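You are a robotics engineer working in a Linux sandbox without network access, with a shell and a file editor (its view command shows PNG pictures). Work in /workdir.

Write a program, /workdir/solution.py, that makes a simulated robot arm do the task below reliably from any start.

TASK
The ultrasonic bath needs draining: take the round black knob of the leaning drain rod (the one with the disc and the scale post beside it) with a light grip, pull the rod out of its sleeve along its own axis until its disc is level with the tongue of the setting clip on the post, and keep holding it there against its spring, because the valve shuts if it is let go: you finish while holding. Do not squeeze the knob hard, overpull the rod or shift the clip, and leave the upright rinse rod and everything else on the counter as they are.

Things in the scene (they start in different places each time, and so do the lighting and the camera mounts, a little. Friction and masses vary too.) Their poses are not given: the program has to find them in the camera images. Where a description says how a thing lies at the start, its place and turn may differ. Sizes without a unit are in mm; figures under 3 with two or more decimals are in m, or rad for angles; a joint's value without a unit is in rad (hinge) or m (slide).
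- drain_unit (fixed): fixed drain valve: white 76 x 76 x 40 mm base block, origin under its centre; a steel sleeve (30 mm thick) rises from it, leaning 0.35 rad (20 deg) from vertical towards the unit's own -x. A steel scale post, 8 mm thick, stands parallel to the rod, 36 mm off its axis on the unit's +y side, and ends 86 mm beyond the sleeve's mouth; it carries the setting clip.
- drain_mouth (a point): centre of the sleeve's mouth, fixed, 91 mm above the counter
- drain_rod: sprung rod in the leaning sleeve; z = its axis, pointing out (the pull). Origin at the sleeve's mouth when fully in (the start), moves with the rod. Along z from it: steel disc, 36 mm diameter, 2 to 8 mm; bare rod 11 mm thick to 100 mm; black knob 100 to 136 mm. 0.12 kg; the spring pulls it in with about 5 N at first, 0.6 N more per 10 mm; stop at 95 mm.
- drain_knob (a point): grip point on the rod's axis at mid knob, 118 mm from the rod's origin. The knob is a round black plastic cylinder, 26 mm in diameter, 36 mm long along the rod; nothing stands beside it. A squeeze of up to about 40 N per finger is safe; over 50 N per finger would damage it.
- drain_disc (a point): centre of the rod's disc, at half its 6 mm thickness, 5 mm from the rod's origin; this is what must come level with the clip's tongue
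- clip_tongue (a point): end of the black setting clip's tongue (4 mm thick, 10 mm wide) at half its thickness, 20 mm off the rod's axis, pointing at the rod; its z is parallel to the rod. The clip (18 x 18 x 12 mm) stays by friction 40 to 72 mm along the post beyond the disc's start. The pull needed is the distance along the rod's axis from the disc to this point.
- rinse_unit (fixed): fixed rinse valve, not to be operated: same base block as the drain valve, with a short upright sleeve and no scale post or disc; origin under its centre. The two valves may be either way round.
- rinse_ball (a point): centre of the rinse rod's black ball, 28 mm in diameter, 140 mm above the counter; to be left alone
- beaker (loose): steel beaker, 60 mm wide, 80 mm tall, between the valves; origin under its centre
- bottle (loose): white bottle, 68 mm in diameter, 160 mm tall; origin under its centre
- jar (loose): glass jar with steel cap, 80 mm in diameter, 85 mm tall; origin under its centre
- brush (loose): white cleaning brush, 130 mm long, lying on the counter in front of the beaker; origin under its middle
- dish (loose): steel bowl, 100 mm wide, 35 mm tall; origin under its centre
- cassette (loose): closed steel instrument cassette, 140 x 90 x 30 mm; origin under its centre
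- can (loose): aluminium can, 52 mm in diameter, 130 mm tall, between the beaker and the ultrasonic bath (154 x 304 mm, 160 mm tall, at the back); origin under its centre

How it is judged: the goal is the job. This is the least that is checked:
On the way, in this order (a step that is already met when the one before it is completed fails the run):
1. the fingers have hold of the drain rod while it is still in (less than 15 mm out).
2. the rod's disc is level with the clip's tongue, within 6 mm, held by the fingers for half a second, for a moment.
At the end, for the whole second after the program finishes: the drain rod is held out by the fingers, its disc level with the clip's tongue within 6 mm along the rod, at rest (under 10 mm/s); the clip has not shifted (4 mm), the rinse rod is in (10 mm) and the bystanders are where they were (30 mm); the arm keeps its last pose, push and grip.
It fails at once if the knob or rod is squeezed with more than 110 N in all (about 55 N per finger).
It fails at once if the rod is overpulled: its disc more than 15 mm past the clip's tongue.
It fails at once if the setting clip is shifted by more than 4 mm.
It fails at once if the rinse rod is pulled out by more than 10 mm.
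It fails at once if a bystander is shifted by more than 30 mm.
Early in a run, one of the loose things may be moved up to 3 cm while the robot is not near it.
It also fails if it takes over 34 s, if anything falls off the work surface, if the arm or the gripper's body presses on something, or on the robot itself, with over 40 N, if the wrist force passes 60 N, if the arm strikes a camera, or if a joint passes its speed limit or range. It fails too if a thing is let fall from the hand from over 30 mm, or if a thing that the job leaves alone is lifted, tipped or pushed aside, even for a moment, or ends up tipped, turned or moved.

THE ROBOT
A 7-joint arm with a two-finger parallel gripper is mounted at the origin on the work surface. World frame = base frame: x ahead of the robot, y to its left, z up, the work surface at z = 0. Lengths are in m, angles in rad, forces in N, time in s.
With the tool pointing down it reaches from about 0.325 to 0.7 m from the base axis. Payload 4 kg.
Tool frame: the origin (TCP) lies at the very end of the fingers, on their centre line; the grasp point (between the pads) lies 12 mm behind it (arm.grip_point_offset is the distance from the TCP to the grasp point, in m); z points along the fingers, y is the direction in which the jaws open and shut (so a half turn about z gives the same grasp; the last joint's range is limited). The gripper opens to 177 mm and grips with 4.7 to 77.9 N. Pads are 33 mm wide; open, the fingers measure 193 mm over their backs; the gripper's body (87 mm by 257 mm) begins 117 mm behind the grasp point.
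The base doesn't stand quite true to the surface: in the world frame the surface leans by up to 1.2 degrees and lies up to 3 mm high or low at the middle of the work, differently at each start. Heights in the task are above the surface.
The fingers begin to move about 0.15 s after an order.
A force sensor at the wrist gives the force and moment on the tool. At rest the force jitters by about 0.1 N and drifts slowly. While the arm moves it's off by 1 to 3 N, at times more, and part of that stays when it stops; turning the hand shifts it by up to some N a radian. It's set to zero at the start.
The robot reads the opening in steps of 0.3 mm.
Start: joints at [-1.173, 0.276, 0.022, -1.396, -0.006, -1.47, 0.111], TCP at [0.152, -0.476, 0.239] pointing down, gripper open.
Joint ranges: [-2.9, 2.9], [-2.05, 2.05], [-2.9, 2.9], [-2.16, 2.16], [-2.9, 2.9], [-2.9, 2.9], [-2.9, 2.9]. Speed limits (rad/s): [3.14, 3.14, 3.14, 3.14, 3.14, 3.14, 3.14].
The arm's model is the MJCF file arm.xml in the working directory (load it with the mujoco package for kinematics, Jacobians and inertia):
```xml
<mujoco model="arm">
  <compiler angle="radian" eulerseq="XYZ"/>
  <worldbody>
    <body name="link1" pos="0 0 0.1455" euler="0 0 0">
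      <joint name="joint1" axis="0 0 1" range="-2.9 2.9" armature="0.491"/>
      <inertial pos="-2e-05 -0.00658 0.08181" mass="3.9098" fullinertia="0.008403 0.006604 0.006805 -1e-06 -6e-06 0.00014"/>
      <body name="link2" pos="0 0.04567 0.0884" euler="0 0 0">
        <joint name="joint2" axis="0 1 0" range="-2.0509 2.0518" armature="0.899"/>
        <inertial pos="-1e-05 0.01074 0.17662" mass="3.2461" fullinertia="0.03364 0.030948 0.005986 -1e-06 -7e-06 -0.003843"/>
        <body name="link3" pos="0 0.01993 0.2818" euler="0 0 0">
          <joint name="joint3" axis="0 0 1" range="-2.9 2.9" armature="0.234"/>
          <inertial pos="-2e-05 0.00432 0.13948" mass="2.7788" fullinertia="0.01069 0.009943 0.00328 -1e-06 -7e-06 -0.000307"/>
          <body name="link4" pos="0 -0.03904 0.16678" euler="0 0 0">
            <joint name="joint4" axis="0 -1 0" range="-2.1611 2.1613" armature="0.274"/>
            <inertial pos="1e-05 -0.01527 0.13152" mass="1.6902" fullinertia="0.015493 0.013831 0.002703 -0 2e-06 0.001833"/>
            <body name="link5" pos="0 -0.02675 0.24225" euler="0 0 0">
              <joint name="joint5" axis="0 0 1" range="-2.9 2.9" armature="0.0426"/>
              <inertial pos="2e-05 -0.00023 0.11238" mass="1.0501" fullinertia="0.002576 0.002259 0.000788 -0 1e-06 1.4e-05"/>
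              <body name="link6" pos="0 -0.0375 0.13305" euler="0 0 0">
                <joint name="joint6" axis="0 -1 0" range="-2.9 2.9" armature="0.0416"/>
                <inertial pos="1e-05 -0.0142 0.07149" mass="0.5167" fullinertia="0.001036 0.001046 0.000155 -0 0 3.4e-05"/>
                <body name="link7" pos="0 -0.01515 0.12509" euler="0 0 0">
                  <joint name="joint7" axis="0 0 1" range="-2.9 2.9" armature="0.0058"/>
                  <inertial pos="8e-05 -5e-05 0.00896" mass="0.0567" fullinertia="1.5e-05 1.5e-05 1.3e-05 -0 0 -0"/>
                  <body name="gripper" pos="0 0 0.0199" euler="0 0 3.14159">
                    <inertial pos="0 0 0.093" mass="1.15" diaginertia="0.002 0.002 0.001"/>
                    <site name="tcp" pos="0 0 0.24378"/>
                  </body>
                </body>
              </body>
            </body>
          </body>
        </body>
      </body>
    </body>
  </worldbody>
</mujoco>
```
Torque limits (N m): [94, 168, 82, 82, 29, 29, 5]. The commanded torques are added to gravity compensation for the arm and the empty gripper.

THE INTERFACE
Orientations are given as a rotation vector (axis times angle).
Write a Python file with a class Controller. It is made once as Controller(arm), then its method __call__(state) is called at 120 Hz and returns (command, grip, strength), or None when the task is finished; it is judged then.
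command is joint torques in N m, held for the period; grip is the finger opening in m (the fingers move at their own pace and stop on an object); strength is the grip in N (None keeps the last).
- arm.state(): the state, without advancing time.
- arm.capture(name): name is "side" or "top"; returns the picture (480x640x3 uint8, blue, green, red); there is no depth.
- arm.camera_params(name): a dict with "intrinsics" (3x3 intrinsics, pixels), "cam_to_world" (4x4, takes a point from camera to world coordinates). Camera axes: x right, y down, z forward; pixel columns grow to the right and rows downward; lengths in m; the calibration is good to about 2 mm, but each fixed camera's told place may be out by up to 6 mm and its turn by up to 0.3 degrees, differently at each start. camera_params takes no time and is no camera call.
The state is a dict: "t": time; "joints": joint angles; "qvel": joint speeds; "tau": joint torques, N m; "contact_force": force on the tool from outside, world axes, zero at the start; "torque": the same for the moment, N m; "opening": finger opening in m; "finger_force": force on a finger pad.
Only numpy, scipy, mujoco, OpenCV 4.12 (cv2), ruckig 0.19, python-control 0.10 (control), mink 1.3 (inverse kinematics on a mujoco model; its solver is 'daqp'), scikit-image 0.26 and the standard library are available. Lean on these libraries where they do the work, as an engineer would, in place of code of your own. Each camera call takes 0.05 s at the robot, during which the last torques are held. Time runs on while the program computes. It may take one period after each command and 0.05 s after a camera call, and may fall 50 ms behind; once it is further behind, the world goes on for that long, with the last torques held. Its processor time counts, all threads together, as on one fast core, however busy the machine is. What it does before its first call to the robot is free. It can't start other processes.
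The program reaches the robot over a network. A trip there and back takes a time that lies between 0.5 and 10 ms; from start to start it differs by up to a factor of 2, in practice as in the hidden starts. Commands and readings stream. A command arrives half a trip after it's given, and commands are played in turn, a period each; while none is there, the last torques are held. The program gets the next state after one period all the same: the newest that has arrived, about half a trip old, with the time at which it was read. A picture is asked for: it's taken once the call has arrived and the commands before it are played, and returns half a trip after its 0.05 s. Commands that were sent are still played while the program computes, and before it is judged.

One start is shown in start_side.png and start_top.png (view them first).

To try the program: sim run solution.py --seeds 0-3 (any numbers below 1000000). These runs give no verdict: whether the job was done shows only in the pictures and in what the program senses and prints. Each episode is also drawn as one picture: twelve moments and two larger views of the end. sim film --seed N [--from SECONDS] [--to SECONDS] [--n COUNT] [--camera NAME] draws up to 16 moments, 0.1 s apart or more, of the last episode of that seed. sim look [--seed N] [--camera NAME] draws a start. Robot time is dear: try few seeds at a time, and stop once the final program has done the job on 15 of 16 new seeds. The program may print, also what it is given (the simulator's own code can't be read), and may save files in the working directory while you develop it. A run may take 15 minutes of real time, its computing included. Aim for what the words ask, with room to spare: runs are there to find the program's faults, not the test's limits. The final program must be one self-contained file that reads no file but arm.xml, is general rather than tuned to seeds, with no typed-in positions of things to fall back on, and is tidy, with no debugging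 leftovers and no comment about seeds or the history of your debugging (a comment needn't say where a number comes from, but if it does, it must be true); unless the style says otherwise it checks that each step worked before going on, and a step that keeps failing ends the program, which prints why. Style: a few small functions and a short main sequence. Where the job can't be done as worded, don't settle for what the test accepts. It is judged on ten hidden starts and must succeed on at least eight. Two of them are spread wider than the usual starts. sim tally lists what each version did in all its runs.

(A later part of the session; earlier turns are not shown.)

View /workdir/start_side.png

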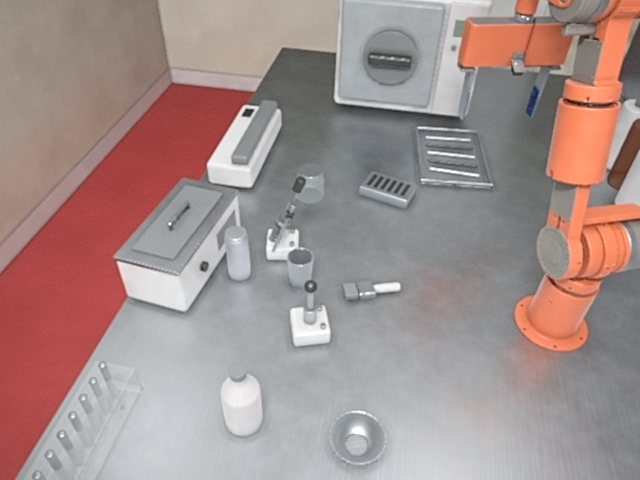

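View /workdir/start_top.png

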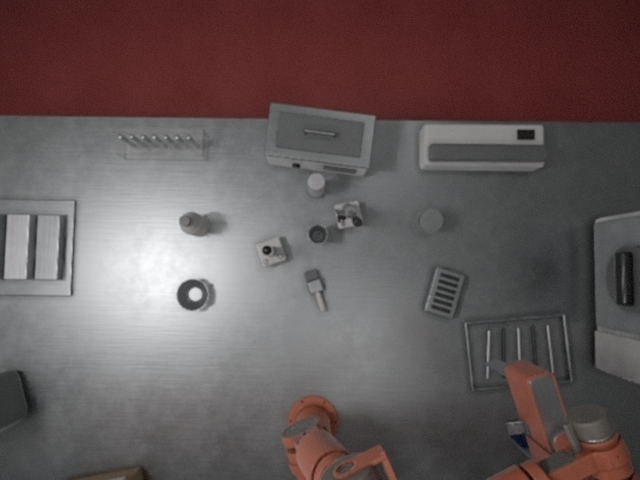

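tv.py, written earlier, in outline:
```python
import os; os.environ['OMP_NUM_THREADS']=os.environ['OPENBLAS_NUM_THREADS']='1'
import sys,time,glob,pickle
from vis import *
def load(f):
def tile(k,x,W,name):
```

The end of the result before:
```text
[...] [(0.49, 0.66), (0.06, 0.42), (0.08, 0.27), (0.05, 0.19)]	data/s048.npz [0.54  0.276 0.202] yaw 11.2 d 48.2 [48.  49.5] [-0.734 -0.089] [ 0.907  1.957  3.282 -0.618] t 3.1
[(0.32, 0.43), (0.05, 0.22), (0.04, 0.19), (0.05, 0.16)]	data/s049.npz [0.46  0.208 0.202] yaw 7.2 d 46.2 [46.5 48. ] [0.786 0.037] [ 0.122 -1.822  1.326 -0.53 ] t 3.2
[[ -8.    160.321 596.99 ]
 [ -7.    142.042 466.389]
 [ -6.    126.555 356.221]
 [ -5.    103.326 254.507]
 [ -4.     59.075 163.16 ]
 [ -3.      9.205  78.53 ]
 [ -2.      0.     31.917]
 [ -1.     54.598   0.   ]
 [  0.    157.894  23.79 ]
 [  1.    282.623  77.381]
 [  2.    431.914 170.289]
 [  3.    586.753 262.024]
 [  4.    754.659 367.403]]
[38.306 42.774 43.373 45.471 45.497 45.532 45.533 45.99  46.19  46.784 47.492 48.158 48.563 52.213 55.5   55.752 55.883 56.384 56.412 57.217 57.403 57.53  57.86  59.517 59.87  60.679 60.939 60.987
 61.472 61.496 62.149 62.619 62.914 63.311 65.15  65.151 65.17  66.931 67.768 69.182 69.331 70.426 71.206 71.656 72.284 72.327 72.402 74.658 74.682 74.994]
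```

```bash
cd /workdir; cat > show.py <<'E'
from tv import *
F={int(f[-7:-4]):(f,k,x) for f,k,x in pickle.load(open('fits.pkl','rb'))}
t=[]
for s in map(int,sys.argv[1:]):
    f,k,x=F[s];row=[]
    for v,sh in zip(load(f),x[4:].reshape(2,2)):
        c=np.round(v.project(k-[-0.03,0,0.1])).astype(int); h=55 if v.eye[1]>.4 else 30;lo=c-[40,h]
        im=v.gray[lo[1]:lo[1]+2*h,lo[0]:lo[0]+80];im=(im-im.min())/np.ptp(im)*255
        im=cv2.cvtColor(cv2.resize(im,None,fx=5,fy=5,interpolation=cv2.INTER_CUBIC).clip(0,255).astype(np.uint8),cv2.COLOR_GRAY2BGR)
        for l,p in unit_patches(k,x[:3],x[3],v.eye):
            if l in(5,11,15,14): cv2.polylines(im,[cv2.convexHull(((v.project(p)+sh-lo+.5)*5-.5).round().astype(np.int32))],True,(0,255,0),1)
        row.append(im)
    im=np.vstack(row);cv2.putText(im,f'{s} {x[3]*1e3:.1f}',(3,15),0,.55,(0,255,255),2);t.append(im)
cv2.imwrite('z.png',np.vstack([np.hstack(t[i:i+4]) for i in range(0,len(t),4)]))
E
python show.py 47 3 21 41 29 37 44 7
```

View /workdir/z.png

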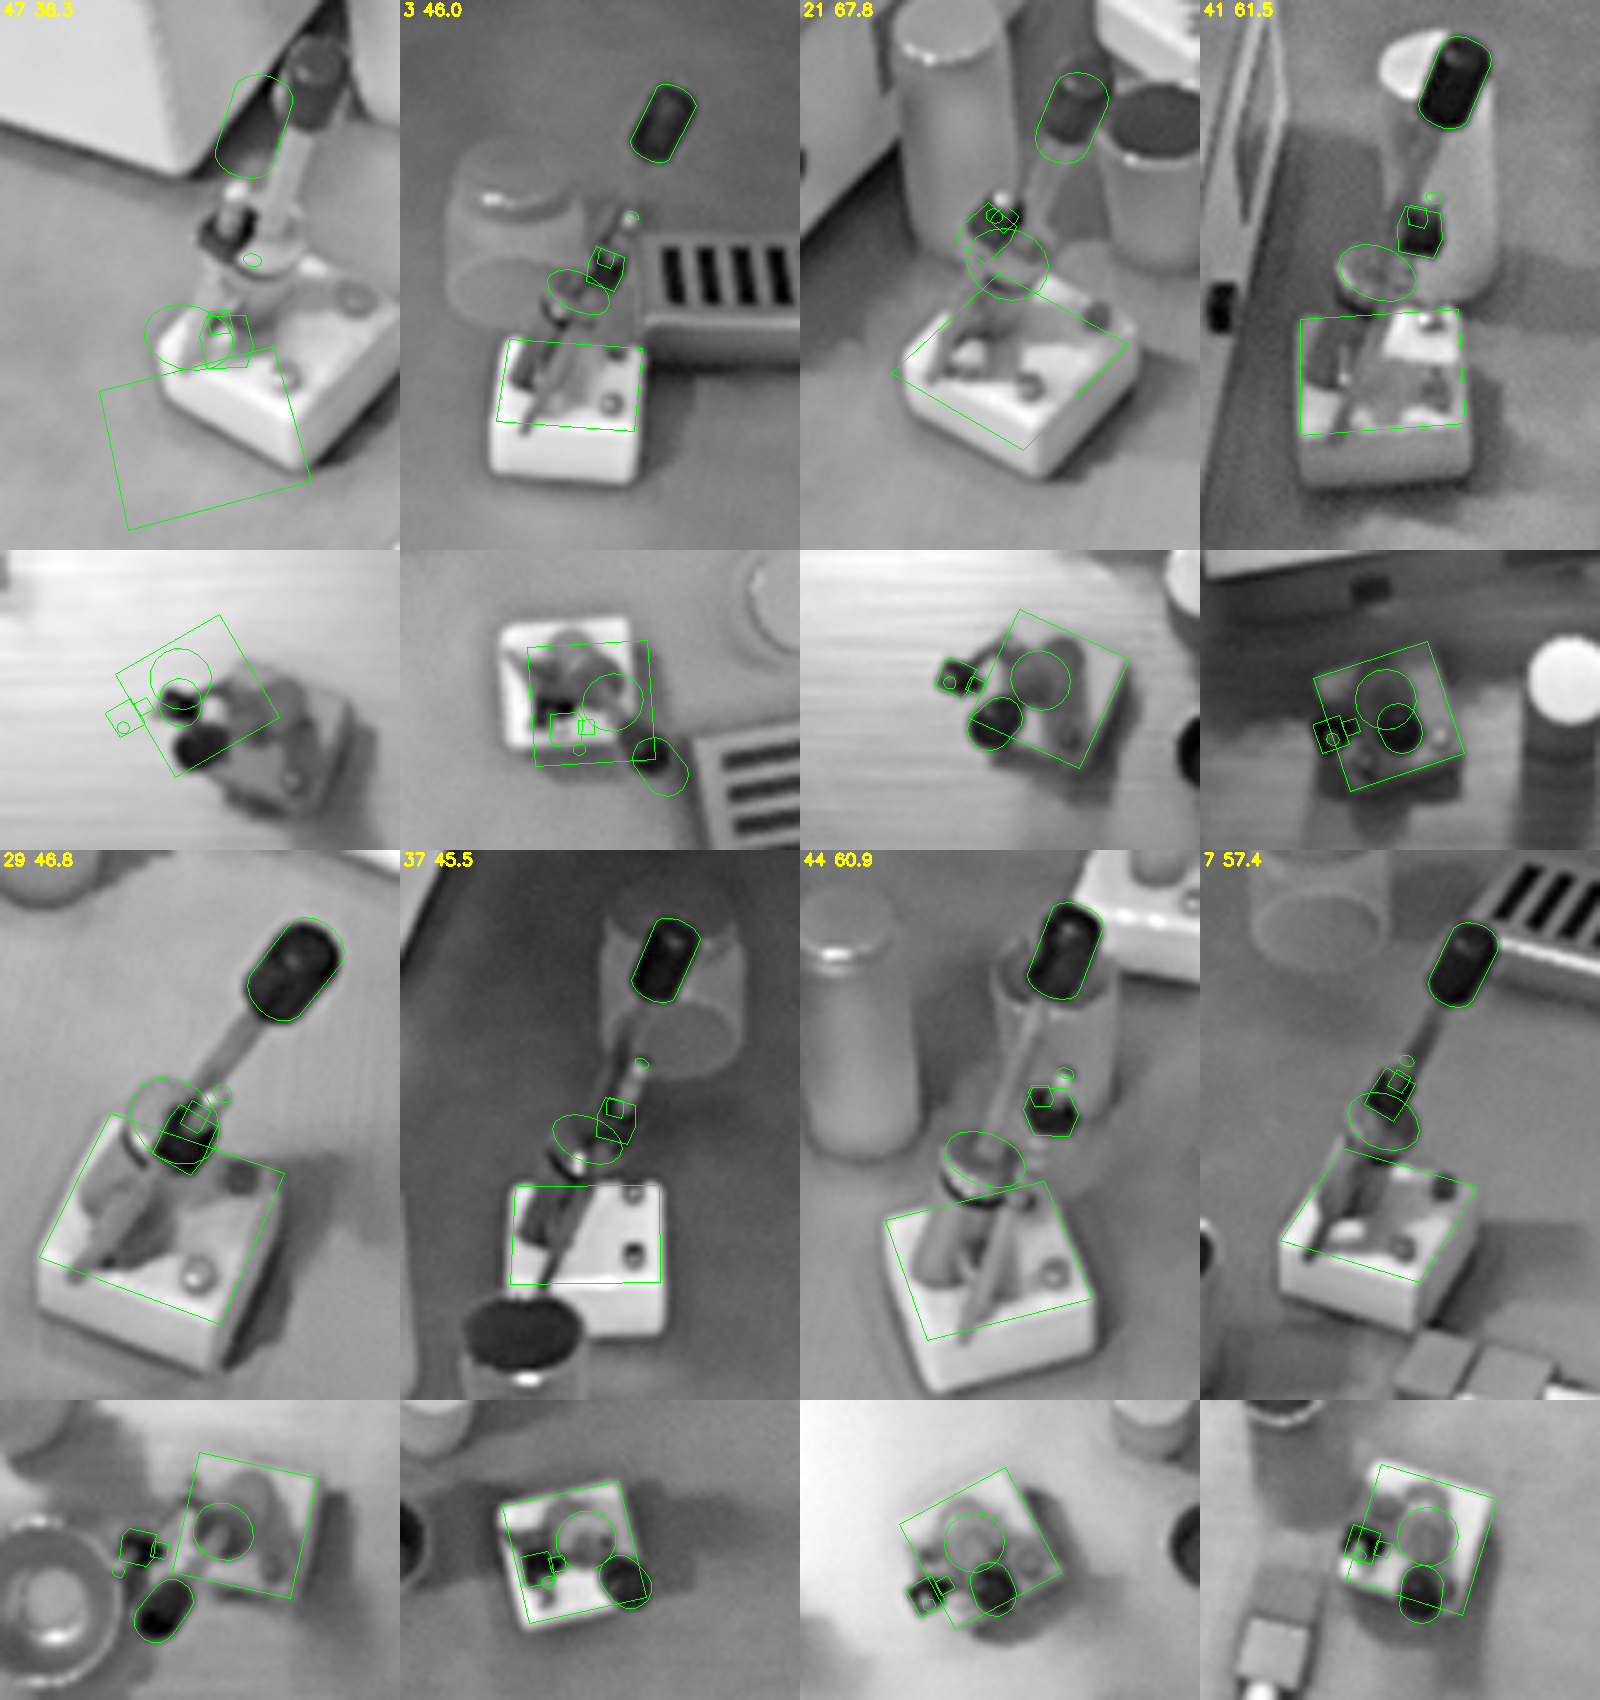

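```bash
cd /workdir; cat > solution.py <<'E'
"""Pull the drain rod out until its disc is level with the setting clip's tongue, and hold it there.

The drain unit and its clip are found by fitting a drawing of the unit to both camera pictures.
The arm then grips the knob lightly and pulls along the rod's axis, yielding sideways.
"""
import cv2
import mink
import mujoco
import numpy as np
import ruckig
from numpy.lib.stride_tricks import sliding_window_view
from scipy.optimize import least_squares
from scipy.spatial.transform import Rotation
from skimage.feature import peak_local_max

cv2.setNumThreads(1)

# The drain unit. KNOB and DISC are distances along the rod from the sleeve's mouth.
LEAN = 0.35
LEANING = Rotation.from_euler("y", -LEAN).as_matrix()
MOUTH_HEIGHT = 0.091
KNOB = 0.118
DISC = 0.005
KNOB_HEIGHT = MOUTH_HEIGHT + KNOB * np.cos(LEAN)
KNOB_WIDTH = 0.026
PULL_RANGE = (0.040, 0.072)
CLIP_ABOVE_TONGUE = 0.0025      # to the middle of the clip's block, estimated from pictures

# The fit. Its parameters are the unit's yaw and two tilts, the pull, and a pixel shift per camera.
SHADES = 17                     # patches of the drawing that each get their own brightness
OVERSAMPLE = 4
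FIT_STEPS = np.array([0.02, 0.005, 0.005, 0.001, 0.3, 0.3, 0.3, 0.3])
FIT_PRIOR = np.array([0, 6e4, 6e4, 0, 0, 0, 0, 0])
OUTLIER = 0.7                   # residual, in units of the window's contrast
MIN_MATCH = 0.15

# The arm.
PERIOD = 1 / 120
BANDWIDTH = np.array([18, 18, 18, 18, 22, 22, 26.0])    # rad/s
HOVER = 0.10
OPEN = 0.075
TOUCH_FORCE = 8.0
GRIP_FORCE = 25.0
ATTEMPTS = 3


class Failure(Exception):
    """A step did not work; the message says why."""


# ---------------------------------------------------------------- finding the unit

class View:
    """A camera's picture, averaged over a few frames, and its projection."""

    def __init__(self, frames, params):
        self.gray = np.mean(frames, axis=(0, 3), dtype=np.float32)
        pose = np.asarray(params["cam_to_world"])
        self.eye = pose[:3, 3]
        self.matrix = np.asarray(params["intrinsics"]) @ pose[:3, :3].T
        self.detail = detail(self.gray)
        self.levelled = self.detail / np.sqrt(cv2.GaussianBlur(self.detail ** 2, (0, 0), 3) + 4)

    def project(self, points):
        p = (points - self.eye) @ self.matrix.T
        return p[..., :2] / p[..., 2:]


def detail(image):
    """High-pass filter, which takes out the uneven lighting."""
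    return image - cv2.GaussianBlur(image, (15, 15), 2.5)


ANGLES = np.linspace(0, 2 * np.pi, 16, endpoint=False)
CIRCLE = np.c_[np.cos(ANGLES), np.sin(ANGLES), np.zeros(16)]
SQUARE = np.array([[1, 1, 0], [-1, 1, 0], [-1, -1, 0], [1, -1, 0.0]])


def unit_patches(knob, turn, pull, eye):
    """The drain unit as convex patches (shade, world points), from back to front.

    The sizes are the apparent ones, fitted to pictures: up to 3 mm under the true ones.
    """
    upright = Rotation.from_euler("zxy", turn).as_matrix()
    leaning = upright @ LEANING
    mouth = knob - KNOB * leaning[:, 2]
    foot = mouth - MOUTH_HEIGHT * upright[:, 2]

    def prism(side, top, outline, low, high, frame=leaning, origin=mouth):
        ends = [(outline + np.outer(z, [0, 0, 1])) @ frame.T + origin for z in (low, high)]
        return [(side, np.vstack(ends)), (top, ends[1])]

    def on_base(outline):
        return (0.04 - MOUTH_HEIGHT - outline[:, 0] * np.sin(LEAN)) / np.cos(LEAN)

    low, high = ((0.0363 * SQUARE + [0, 0, z]) @ upright.T + foot for z in (0.0045, 0.038))
    walls = [np.array([low[i - 1], low[i], high[i - 1], high[i]]) for i in range(4)]
    patches = [(i + 1, w) for i, w in enumerate(walls) if (w.mean(0) - foot)[:2] @ (eye - w[0])[:2] > 0]
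    patches.append((5, high))
    for y in (-0.024, 0.024):                                                           # screws
        patches += prism(6, 7, 0.0063 * CIRCLE + [-0.024, y, 0], 0.04, 0.0476, upright, foot)
    sleeve, post = 0.0145 * CIRCLE, 0.0033 * CIRCLE + [0, 0.0355, 0]
    tongue = DISC + pull
    clip = tongue + CLIP_ABOVE_TONGUE
    return (patches
            + prism(8, 9, sleeve, on_base(sleeve), -0.007)
            + prism(10, 10, SQUARE * [0.006, 0.009, 0] + [0, 0.024, 0], -0.029, -0.024)  # post's bracket
            + prism(11, 12, 0.0175 * CIRCLE, 0.0028, 0.008)                              # disc
            + prism(13, 13, 0.0043 * CIRCLE, 0.008, 0.1)                                 # rod
            + prism(14, 14, post, on_base(post), clip)
            + prism(16, 17, 0.0038 * SQUARE + [0, 0.024, 0], tongue - 0.002, tongue + 0.002)
            + prism(16, 17, 0.0076 * SQUARE + [0, 0.0355, 0], clip - 0.0057, clip + 0.0057)
            + prism(14, 15, post, clip + 0.0057, 0.086)
            + prism(16, 17, 0.0108 * CIRCLE, 0.1033, 0.135))                             # knob


class Window:
    """The part of a view around a supposed drain unit."""

    def __init__(self, view, knob, yaws, shift=(0, 0)):
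        self.view, self.knob = view, knob
        uv = np.vstack([view.project(points) + shift for yaw in yaws
                        for _, points in unit_patches(knob, [yaw, 0, 0], np.mean(PULL_RANGE), view.eye)])
        self.corner = (uv.min(0) - 8).astype(int)
        self.size = tuple((uv.max(0) + 8).astype(int) - self.corner)
        self.target = self.crop(view.detail).ravel()
        self.target /= self.target.std() + 1e-6
        pixels = np.arange(self.target.size).reshape(self.size[::-1])
        self.bins = np.kron(pixels * (SHADES + 1), np.ones((OVERSAMPLE, OVERSAMPLE), int))

    def crop(self, image, margin=0):
        size = np.add(self.size, 2 * margin)
        return cv2.getRectSubPix(image, tuple(size), tuple(self.corner - margin + (size - 1) / 2))

    def draw(self, turn, pull, shift):
        """One column per shade: how its patches would show in the filtered window."""
        canvas = np.zeros(self.bins.shape, np.uint8)
        for shade, points in unit_patches(self.knob, turn, pull, self.view.eye):
            uv = (self.view.project(points) + shift - self.corner + 0.5) * OVERSAMPLE - 0.5
            cv2.fillConvexPoly(canvas, cv2.convexHull(np.round(uv * 16).astype(np.int32)), shade, shift=4)
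        counts = np.bincount((self.bins + canvas).ravel(), minlength=self.target.size * (SHADES + 1))
        cover = counts.reshape(*self.size[::-1], -1)[..., 1:].astype(np.float32) / OVERSAMPLE ** 2
        return detail(cv2.GaussianBlur(cover, (5, 5), 0.75)).reshape(-1, SHADES)

    def residual(self, turn, pull, shift):
        """What the drawing leaves unexplained when each shade has its best brightness."""
        a = self.draw(turn, pull, shift)
        return self.target - a @ np.linalg.solve(a.T @ a + 0.02 * np.eye(SHADES), a.T @ self.target)

    def match(self, yaw, pull, reach):
        """The best share of the picture's detail explained at any shift within reach, and that shift."""
        a = self.draw([yaw, 0, 0], pull, 0)
        rows, cols = np.nonzero(np.abs(a).max(1).reshape(self.size[::-1]) > 0.03)
        a = a[rows * self.size[0] + cols]
        side = 2 * reach + 1
        shifted = sliding_window_view(self.crop(self.view.levelled, reach), (side, side))[rows, cols]
        b = a.T @ shifted.reshape(len(rows), -1)
        explained = (b * np.linalg.solve(a.T @ a + 0.02 * np.eye(SHADES), b)).sum(0) / len(rows)
        best = explained.argmax()
        return explained[best], np.array([best % side, best // side]) - reach


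def dark_spots(views, count):
    """Places at the knob's height that look dark in both views."""
    grid = np.stack(np.meshgrid(np.arange(0.28, 0.78, 0.002), np.arange(-0.45, 0.45, 0.002), KNOB_HEIGHT), -1)[:, :, 0]
    score = 1.0
    for view in views:
        around = cv2.medianBlur(view.gray.astype(np.uint8), 25).astype(np.float32)
        dark = cv2.GaussianBlur(np.log((around + 5) / (view.gray + 5)), (0, 0), 2.8)
        uv = view.project(grid).astype(np.float32)
        score = score * cv2.remap(cv2.dilate(dark, np.ones((5, 5))), uv, None, cv2.INTER_LINEAR).clip(0)
    peaks = peak_local_max(cv2.GaussianBlur(score, (0, 0), 1.5), min_distance=8, num_peaks=count)
    return [grid[i, j] for i, j in peaks]


def triangulate(views, knob, shifts):
    """Where the knob is if it shows at these pixel shifts, and the disagreement in standard deviations."""
    seen = [view.project(knob) + shift for view, shift in zip(views, shifts)]

    def errors(point):
        pixels = np.ravel([view.project(point) - uv for view, uv in zip(views, seen)])
        return np.r_[pixels / 1.7, (point[2] - KNOB_HEIGHT) / 0.003]

    solution = least_squares(errors, knob, x_scale=0.001)
    return solution.x, np.linalg.norm(solution.fun)


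def search(views, knob, yaws, pulls, reach):
    """Try every yaw, pull and shift near a supposed knob; return the best (score, knob, yaw, pull, shifts)."""
    windows = [Window(view, knob, yaws[::2]) for view in views]
    trials = []
    for yaw in yaws:
        for pull in pulls:
            scores, shifts = zip(*(window.match(yaw, pull, reach) for window in windows))
            trials.append((np.sqrt(np.prod(scores)), yaw, pull, shifts))
    score, yaw, pull, shifts = max(trials, key=lambda trial: trial[0])
    found, miss = triangulate(views, knob, shifts)
    shifts = [view.project(knob) + shift - view.project(found) for view, shift in zip(views, shifts)]
    return score / (1 + (miss / 6) ** 4), found, yaw, pull, shifts


def refine(views, knob, yaw, pull, shifts):
    """Robust fit of all the parameters; return the knob's place, the unit's turn and the pull."""
    windows = [Window(view, knob, [yaw - 0.1, yaw + 0.1], shift) for view, shift in zip(views, shifts)]

    def residual(x):
        return np.concatenate([w.residual(x[:3], x[3], s) for w, s in zip(windows, x[4:].reshape(2, 2))])

    def cost(x):
        return np.log1p((residual(x) / OUTLIER) ** 2).sum()

    x = np.r_[yaw, 0, 0, pull, np.ravel(shifts)]
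    pulls = np.arange(PULL_RANGE[0] - 0.004, PULL_RANGE[1] + 0.005, 0.002)
    for iteration in range(8):
        if iteration == 3:
            x[3] = min(pulls, key=lambda p: cost(np.r_[x[:3], p, x[4:]]))
        r = residual(x)
        jacobian = np.array([residual(x + d) - residual(x - d) for d in np.diag(FIT_STEPS)]).T / (2 * FIT_STEPS)
        weighted = jacobian.T / (1 + (r / OUTLIER) ** 2)
        step = np.linalg.solve(weighted @ jacobian + np.diag(FIT_PRIOR), weighted @ r + FIT_PRIOR * x)
        x -= np.clip(1.3 * step, -3 * FIT_STEPS, 3 * FIT_STEPS)
    return triangulate(views, knob, x[4:].reshape(2, 2))[0], x[:3], x[3]


def locate(views):
    """The knob's place, the rod's frame (z along the pull) and the length of the pull."""
    rough = [search(views, spot, np.radians(np.arange(-60, 61, 10)), [np.mean(PULL_RANGE)], 13)
             for spot in dark_spots(views, 7)]
    if not rough:
        raise Failure("nothing like the knob shows in the pictures")
    _, knob, yaw, _, _ = max(rough, key=lambda found: found[0])
    score, *start = search(views, knob, yaw + np.radians(np.arange(-12, 13, 4)), np.linspace(*PULL_RANGE, 5), 6)
    if score < MIN_MATCH:
        raise Failure(f"the drain unit was not recognised (match {score:.2f})")
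    knob, turn, pull = refine(views, *start)
    if not PULL_RANGE[0] - 0.008 < pull < PULL_RANGE[1] + 0.008:
        raise Failure(f"the clip seems to be {1000 * pull:.0f} mm from the disc, which is out of its range")
    return knob, Rotation.from_euler("zxy", turn).as_matrix() @ LEANING, pull
E
cat > tv2.py <<'E'
import os; os.environ['OMP_NUM_THREADS']=os.environ['OPENBLAS_NUM_THREADS']='1'
import sys,time,glob,pickle
import solution as S, numpy as np
np.set_printoptions(precision=3,suppress=True,linewidth=200)
def load(f):
    D=np.load(f); return [S.View(D[n],dict(intrinsics=D[n+'_K'],cam_to_world=D[n+'_T'])) for n in('side','top')]
os_,or_,ot=S.search,S.refine,S.triangulate
def one(f):
    L=[];T=[];X=[]
    S.search=lambda *a:(L.append(os_(*a)),L[-1])[1]
    S.triangulate=lambda *a:(T.append((a,ot(*a))),T[-1][1])[1]
    S.refine=lambda *a:(X.append(or_(*a)),X[-1])[1]
    t=time.process_time()
    try: k,R,p=S.locate(load(f))
    except S.Failure as e: print(f,e); return
    sc=np.array([l[0] for l in L[:-1]]); far=[l[0] for l in L[:-1] if np.linalg.norm(l[1]-k)>0.03]
    print(f[5:-4],'rank',sc.argmax(),'%.2f/%.2f fine %.2f'%(sc.max(),max(far),L[-1][0]),k,np.degrees(X[0][1]).round(1),'pull %.1f (%.0f) miss %.1f t %.1f'%(p*1e3,L[-1][3]*1e3,T[-1][1][1],time.process_time()-t),flush=True)
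    return f,T[-1][0][1],np.r_[X[0][1],p+S.CLIP_ABOVE_TONGUE,np.ravel(T[-1][0][2])]
if __name__=='__main__':
    from multiprocessing import Pool
    R=[r for r in Pool(4).map(one,sorted(glob.glob(sys.argv[1] if sys.argv[1:] else 'data/s*.npz'))) if r]
    pickle.dump(R,open('fits.pkl','wb')); print(np.sort([r[2][3]-S.CLIP_ABOVE_TONGUE for r in R])*1e3)
E
python tv2.py | sort
```

```text
 58.008 58.642 59.055 59.799 60.509 60.703 61.483 62.395 62.44  63.179 64.385 66.839 66.86  68.131 68.86  68.886 69.772 69.89  69.966 70.051 71.679 71.913]
[39.769 40.269 42.618 42.676 42.706 42.746 43.757 43.807 44.56  45.157 45.401 45.892 47.389 49.387 53.058 53.148 53.153 53.44  53.572 54.298 54.544 54.642 54.89  55.381 57.132 57.139 57.26  57.986
s000 rank 0 0.45/0.27 fine 0.49 [0.636 0.043 0.201] [-28.3   0.7   0.1] pull 70.0 (72) miss 1.4 t 2.8
s001 rank 0 0.35/0.34 fine 0.51 [ 0.552 -0.102  0.203] [25.6 -0.1  1.2] pull 39.8 (40) miss 1.2 t 2.7
s002 rank 0 0.39/0.14 fine 0.42 [0.497 0.244 0.201] [-23.    0.9  -0.2] pull 59.8 (56) miss 0.3 t 2.7
s003 rank 0 0.43/0.14 fine 0.51 [ 0.472 -0.249  0.201] [ 4.9 -0.1 -1. ] pull 43.8 (48) miss 0.5 t 2.7
s004 rank 0 0.32/0.15 fine 0.36 [0.549 0.229 0.202] [-23.9  -0.1   1. ] pull 57.3 (56) miss 0.5 t 2.8
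s005 rank 0 0.55/0.40 fine 0.63 [ 0.584 -0.178  0.201] [-12.3   0.7   0.3] pull 71.9 (72) miss 1.0 t 2.5
s006 rank 0 0.38/0.11 fine 0.42 [0.516 0.061 0.202] [-7.   0.1  0.7] pull 42.7 (40) miss 0.4 t 2.8
s007 rank 0 0.39/0.28 fine 0.50 [ 0.471 -0.084  0.201] [-15.3   0.5  -0.4] pull 54.5 (56) miss 0.7 t 2.7
s008 rank 0 0.38/0.13 fine 0.43 [0.494 0.185 0.203] [16.9 -0.5  0.5] pull 53.4 (56) miss 0.7 t 2.8
s009 rank 1 0.42/0.08 fine 0.50 [ 0.478 -0.052  0.2  ] [16.  -0.6  1. ] pull 53.2 (48) miss 1.6 t 2.8
s010 rank 0 0.48/0.13 fine 0.45 [0.515 0.206 0.201] [-20.5   0.6   1. ] pull 68.9 (64) miss 0.8 t 2.8
s011 rank 0 0.47/0.26 fine 0.49 [0.534 0.065 0.202] [-26.8  -0.4  -0.1] pull 59.1 (56) miss 2.0 t 2.8
s012 rank 0 0.37/0.21 fine 0.40 [ 0.607 -0.214  0.203] [-17.9  -0.2  -0.2] pull 66.8 (64) miss 1.5 t 2.6
s013 rank 0 0.40/0.18 fine 0.47 [ 0.454 -0.155  0.203] [-13.3   0.1   0.9] pull 70.1 (72) miss 1.8 t 2.6
s014 rank 0 0.47/0.18 fine 0.49 [ 0.625 -0.174  0.203] [20.4 -0.3 -0.3] pull 58.0 (56) miss 1.1 t 2.6
s015 rank 0 0.36/0.15 fine 0.45 [0.563 0.163 0.201] [-25.6   0.5   0.2] pull 71.7 (72) miss 0.7 t 2.8
s016 rank 0 0.44/0.21 fine 0.46 [ 0.596 -0.19   0.203] [-8.5 -0.4  0.2] pull 62.4 (64) miss 1.6 t 2.6
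s017 rank 0 0.48/0.09 fine 0.56 [0.612 0.121 0.204] [-7.8  0.9 -0.1] pull 40.3 (40) miss 2.0 t 2.7
s018 rank 0 0.37/0.35 fine 0.47 [ 0.489 -0.064  0.201] [-23.6   0.1  -0.8] pull 42.6 (40) miss 0.7 t 2.5
s019 rank 0 0.36/0.15 fine 0.41 [ 0.565 -0.126  0.202] [-25.3   0.7  -0.4] pull 68.1 (64) miss 0.1 t 2.7
s020 rank 0 0.38/0.28 fine 0.37 [ 0.469 -0.31   0.202] [ 2.1 -0.5 -0.5] pull 53.6 (56) miss 1.1 t 2.7
s021 rank 0 0.32/0.25 fine 0.36 [0.583 0.142 0.202] [-23.9  -0.6   1.1] pull 61.5 (64) miss 2.1 t 2.7
s022 rank 0 0.43/0.16 fine 0.46 [ 0.569 -0.003  0.201] [ 9.  -0.4  0.5] pull 57.1 (56) miss 0.6 t 2.5
s023 rank 0 0.38/0.11 fine 0.39 [0.45  0.122 0.202] [-21.4  -0.9  -0.2] pull 54.3 (56) miss 0.1 t 2.6
s024 rank 0 0.37/0.22 fine 0.45 [ 0.432 -0.091  0.204] [ 0.4  0.4 -0.6] pull 66.9 (72) miss 1.7 t 2.7
s025 rank 0 0.38/0.24 fine 0.39 [0.592 0.107 0.201] [-8.  -0.5  0.6] pull 45.2 (48) miss 0.8 t 2.5
s026 rank 0 0.43/0.16 fine 0.46 [0.568 0.12  0.201] [11.8 -0.5  0.2] pull 45.4 (48) miss 1.6 t 2.5
s027 rank 0 0.38/0.19 fine 0.44 [ 0.604 -0.022  0.201] [-9.7  0.4 -0.8] pull 69.8 (72) miss 1.1 t 2.6
s028 rank 0 0.38/0.20 fine 0.48 [0.59  0.219 0.203] [-26.7  -0.1  -0.5] pull 64.4 (64) miss 0.7 t 2.8
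s029 rank 0 0.31/0.15 fine 0.41 [0.402 0.268 0.199] [-13.6  -1.2   0.3] pull 47.4 (48) miss 1.6 t 3.2
s030 rank 0 0.37/0.16 fine 0.46 [0.589 0.117 0.202] [ 5.6 -0.2 -0.7] pull 57.1 (56) miss 1.4 t 2.7
s031 rank 0 0.43/0.32 fine 0.43 [ 0.571 -0.309  0.202] [-0.8 -0.2 -0.9] pull 49.4 (48) miss 1.7 t 2.4
s032 rank 0 0.52/0.23 fine 0.50 [0.507 0.024 0.203] [-9.8  0.  -0.3] pull 53.1 (56) miss 1.1 t 2.9
s033 rank 0 0.46/0.29 fine 0.54 [ 0.488 -0.242  0.201] [-13.9  -0.3   0.9] pull 54.9 (56) miss 0.5 t 2.7
s034 rank 0 0.38/0.11 fine 0.43 [0.431 0.215 0.2  ] [ 9.3 -0.1  0.1] pull 69.9 (72) miss 1.5 t 2.6
s035 rank 0 0.40/0.28 fine 0.51 [ 0.41  -0.254  0.201] [25.6  0.1  0.4] pull 68.9 (72) miss 1.1 t 2.7
s036 rank 0 0.34/0.25 fine 0.43 [0.49  0.155 0.202] [-5.2 -0.4  1. ] pull 42.7 (40) miss 0.5 t 2.6
s037 rank 2 0.49/0.43 fine 0.49 [ 0.58  -0.105  0.202] [11.8 -1.   0. ] pull 42.7 (40) miss 0.3 t 2.7
s038 rank 0 0.42/0.14 fine 0.45 [0.449 0.027 0.202] [ 7.6 -0.8 -0.7] pull 55.4 (56) miss 1.0 t 2.4
s039 rank 0 0.37/0.20 fine 0.38 [ 0.485 -0.071  0.202] [-10.6   0.5  -0.3] pull 60.5 (64) miss 0.5 t 2.6
s040 rank 0 0.48/0.14 fine 0.55 [ 0.546 -0.124  0.202] [-25.9  -0.2   1. ] pull 63.2 (64) miss 0.8 t 2.8
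s041 rank 2 0.37/0.21 fine 0.37 [0.629 0.057 0.205] [18.2 -0.7  0.1] pull 58.6 (56) miss 2.3 t 2.7
s042 rank 0 0.47/0.14 fine 0.46 [0.487 0.017 0.202] [11.7  0.  -0.2] pull 54.6 (56) miss 0.3 t 2.2
s043 rank 0 0.52/0.12 fine 0.52 [0.522 0.125 0.203] [19.4 -0.5 -0.4] pull 53.1 (48) miss 0.9 t 2.6
s044 rank 0 0.34/0.12 fine 0.41 [0.539 0.096 0.202] [27.  -0.8 -0.8] pull 58.0 (56) miss 0.6 t 2.9
s045 rank 0 0.48/0.17 fine 0.48 [0.496 0.127 0.2  ] [18.2  0.   0.2] pull 60.7 (56) miss 1.4 t 2.7
s046 rank 0 0.44/0.12 fine 0.51 [0.589 0.028 0.2  ] [ 6.7 -0.5 -0.3] pull 62.4 (64) miss 1.3 t 2.3
s047 rank 0 0.30/0.12 fine 0.34 [0.661 0.194 0.202] [-22.7  -0.2   0.5] pull 44.6 (48) miss 1.5 t 2.8
s048 rank 0 0.41/0.09 fine 0.44 [0.54  0.274 0.199] [11.1 -0.7  0. ] pull 45.9 (48) miss 2.1 t 2.8
s049 rank 0 0.39/0.18 fine 0.45 [0.461 0.204 0.202] [7.2 0.8 0.1] pull 43.8 (48) miss 0.2 t 2.8
```

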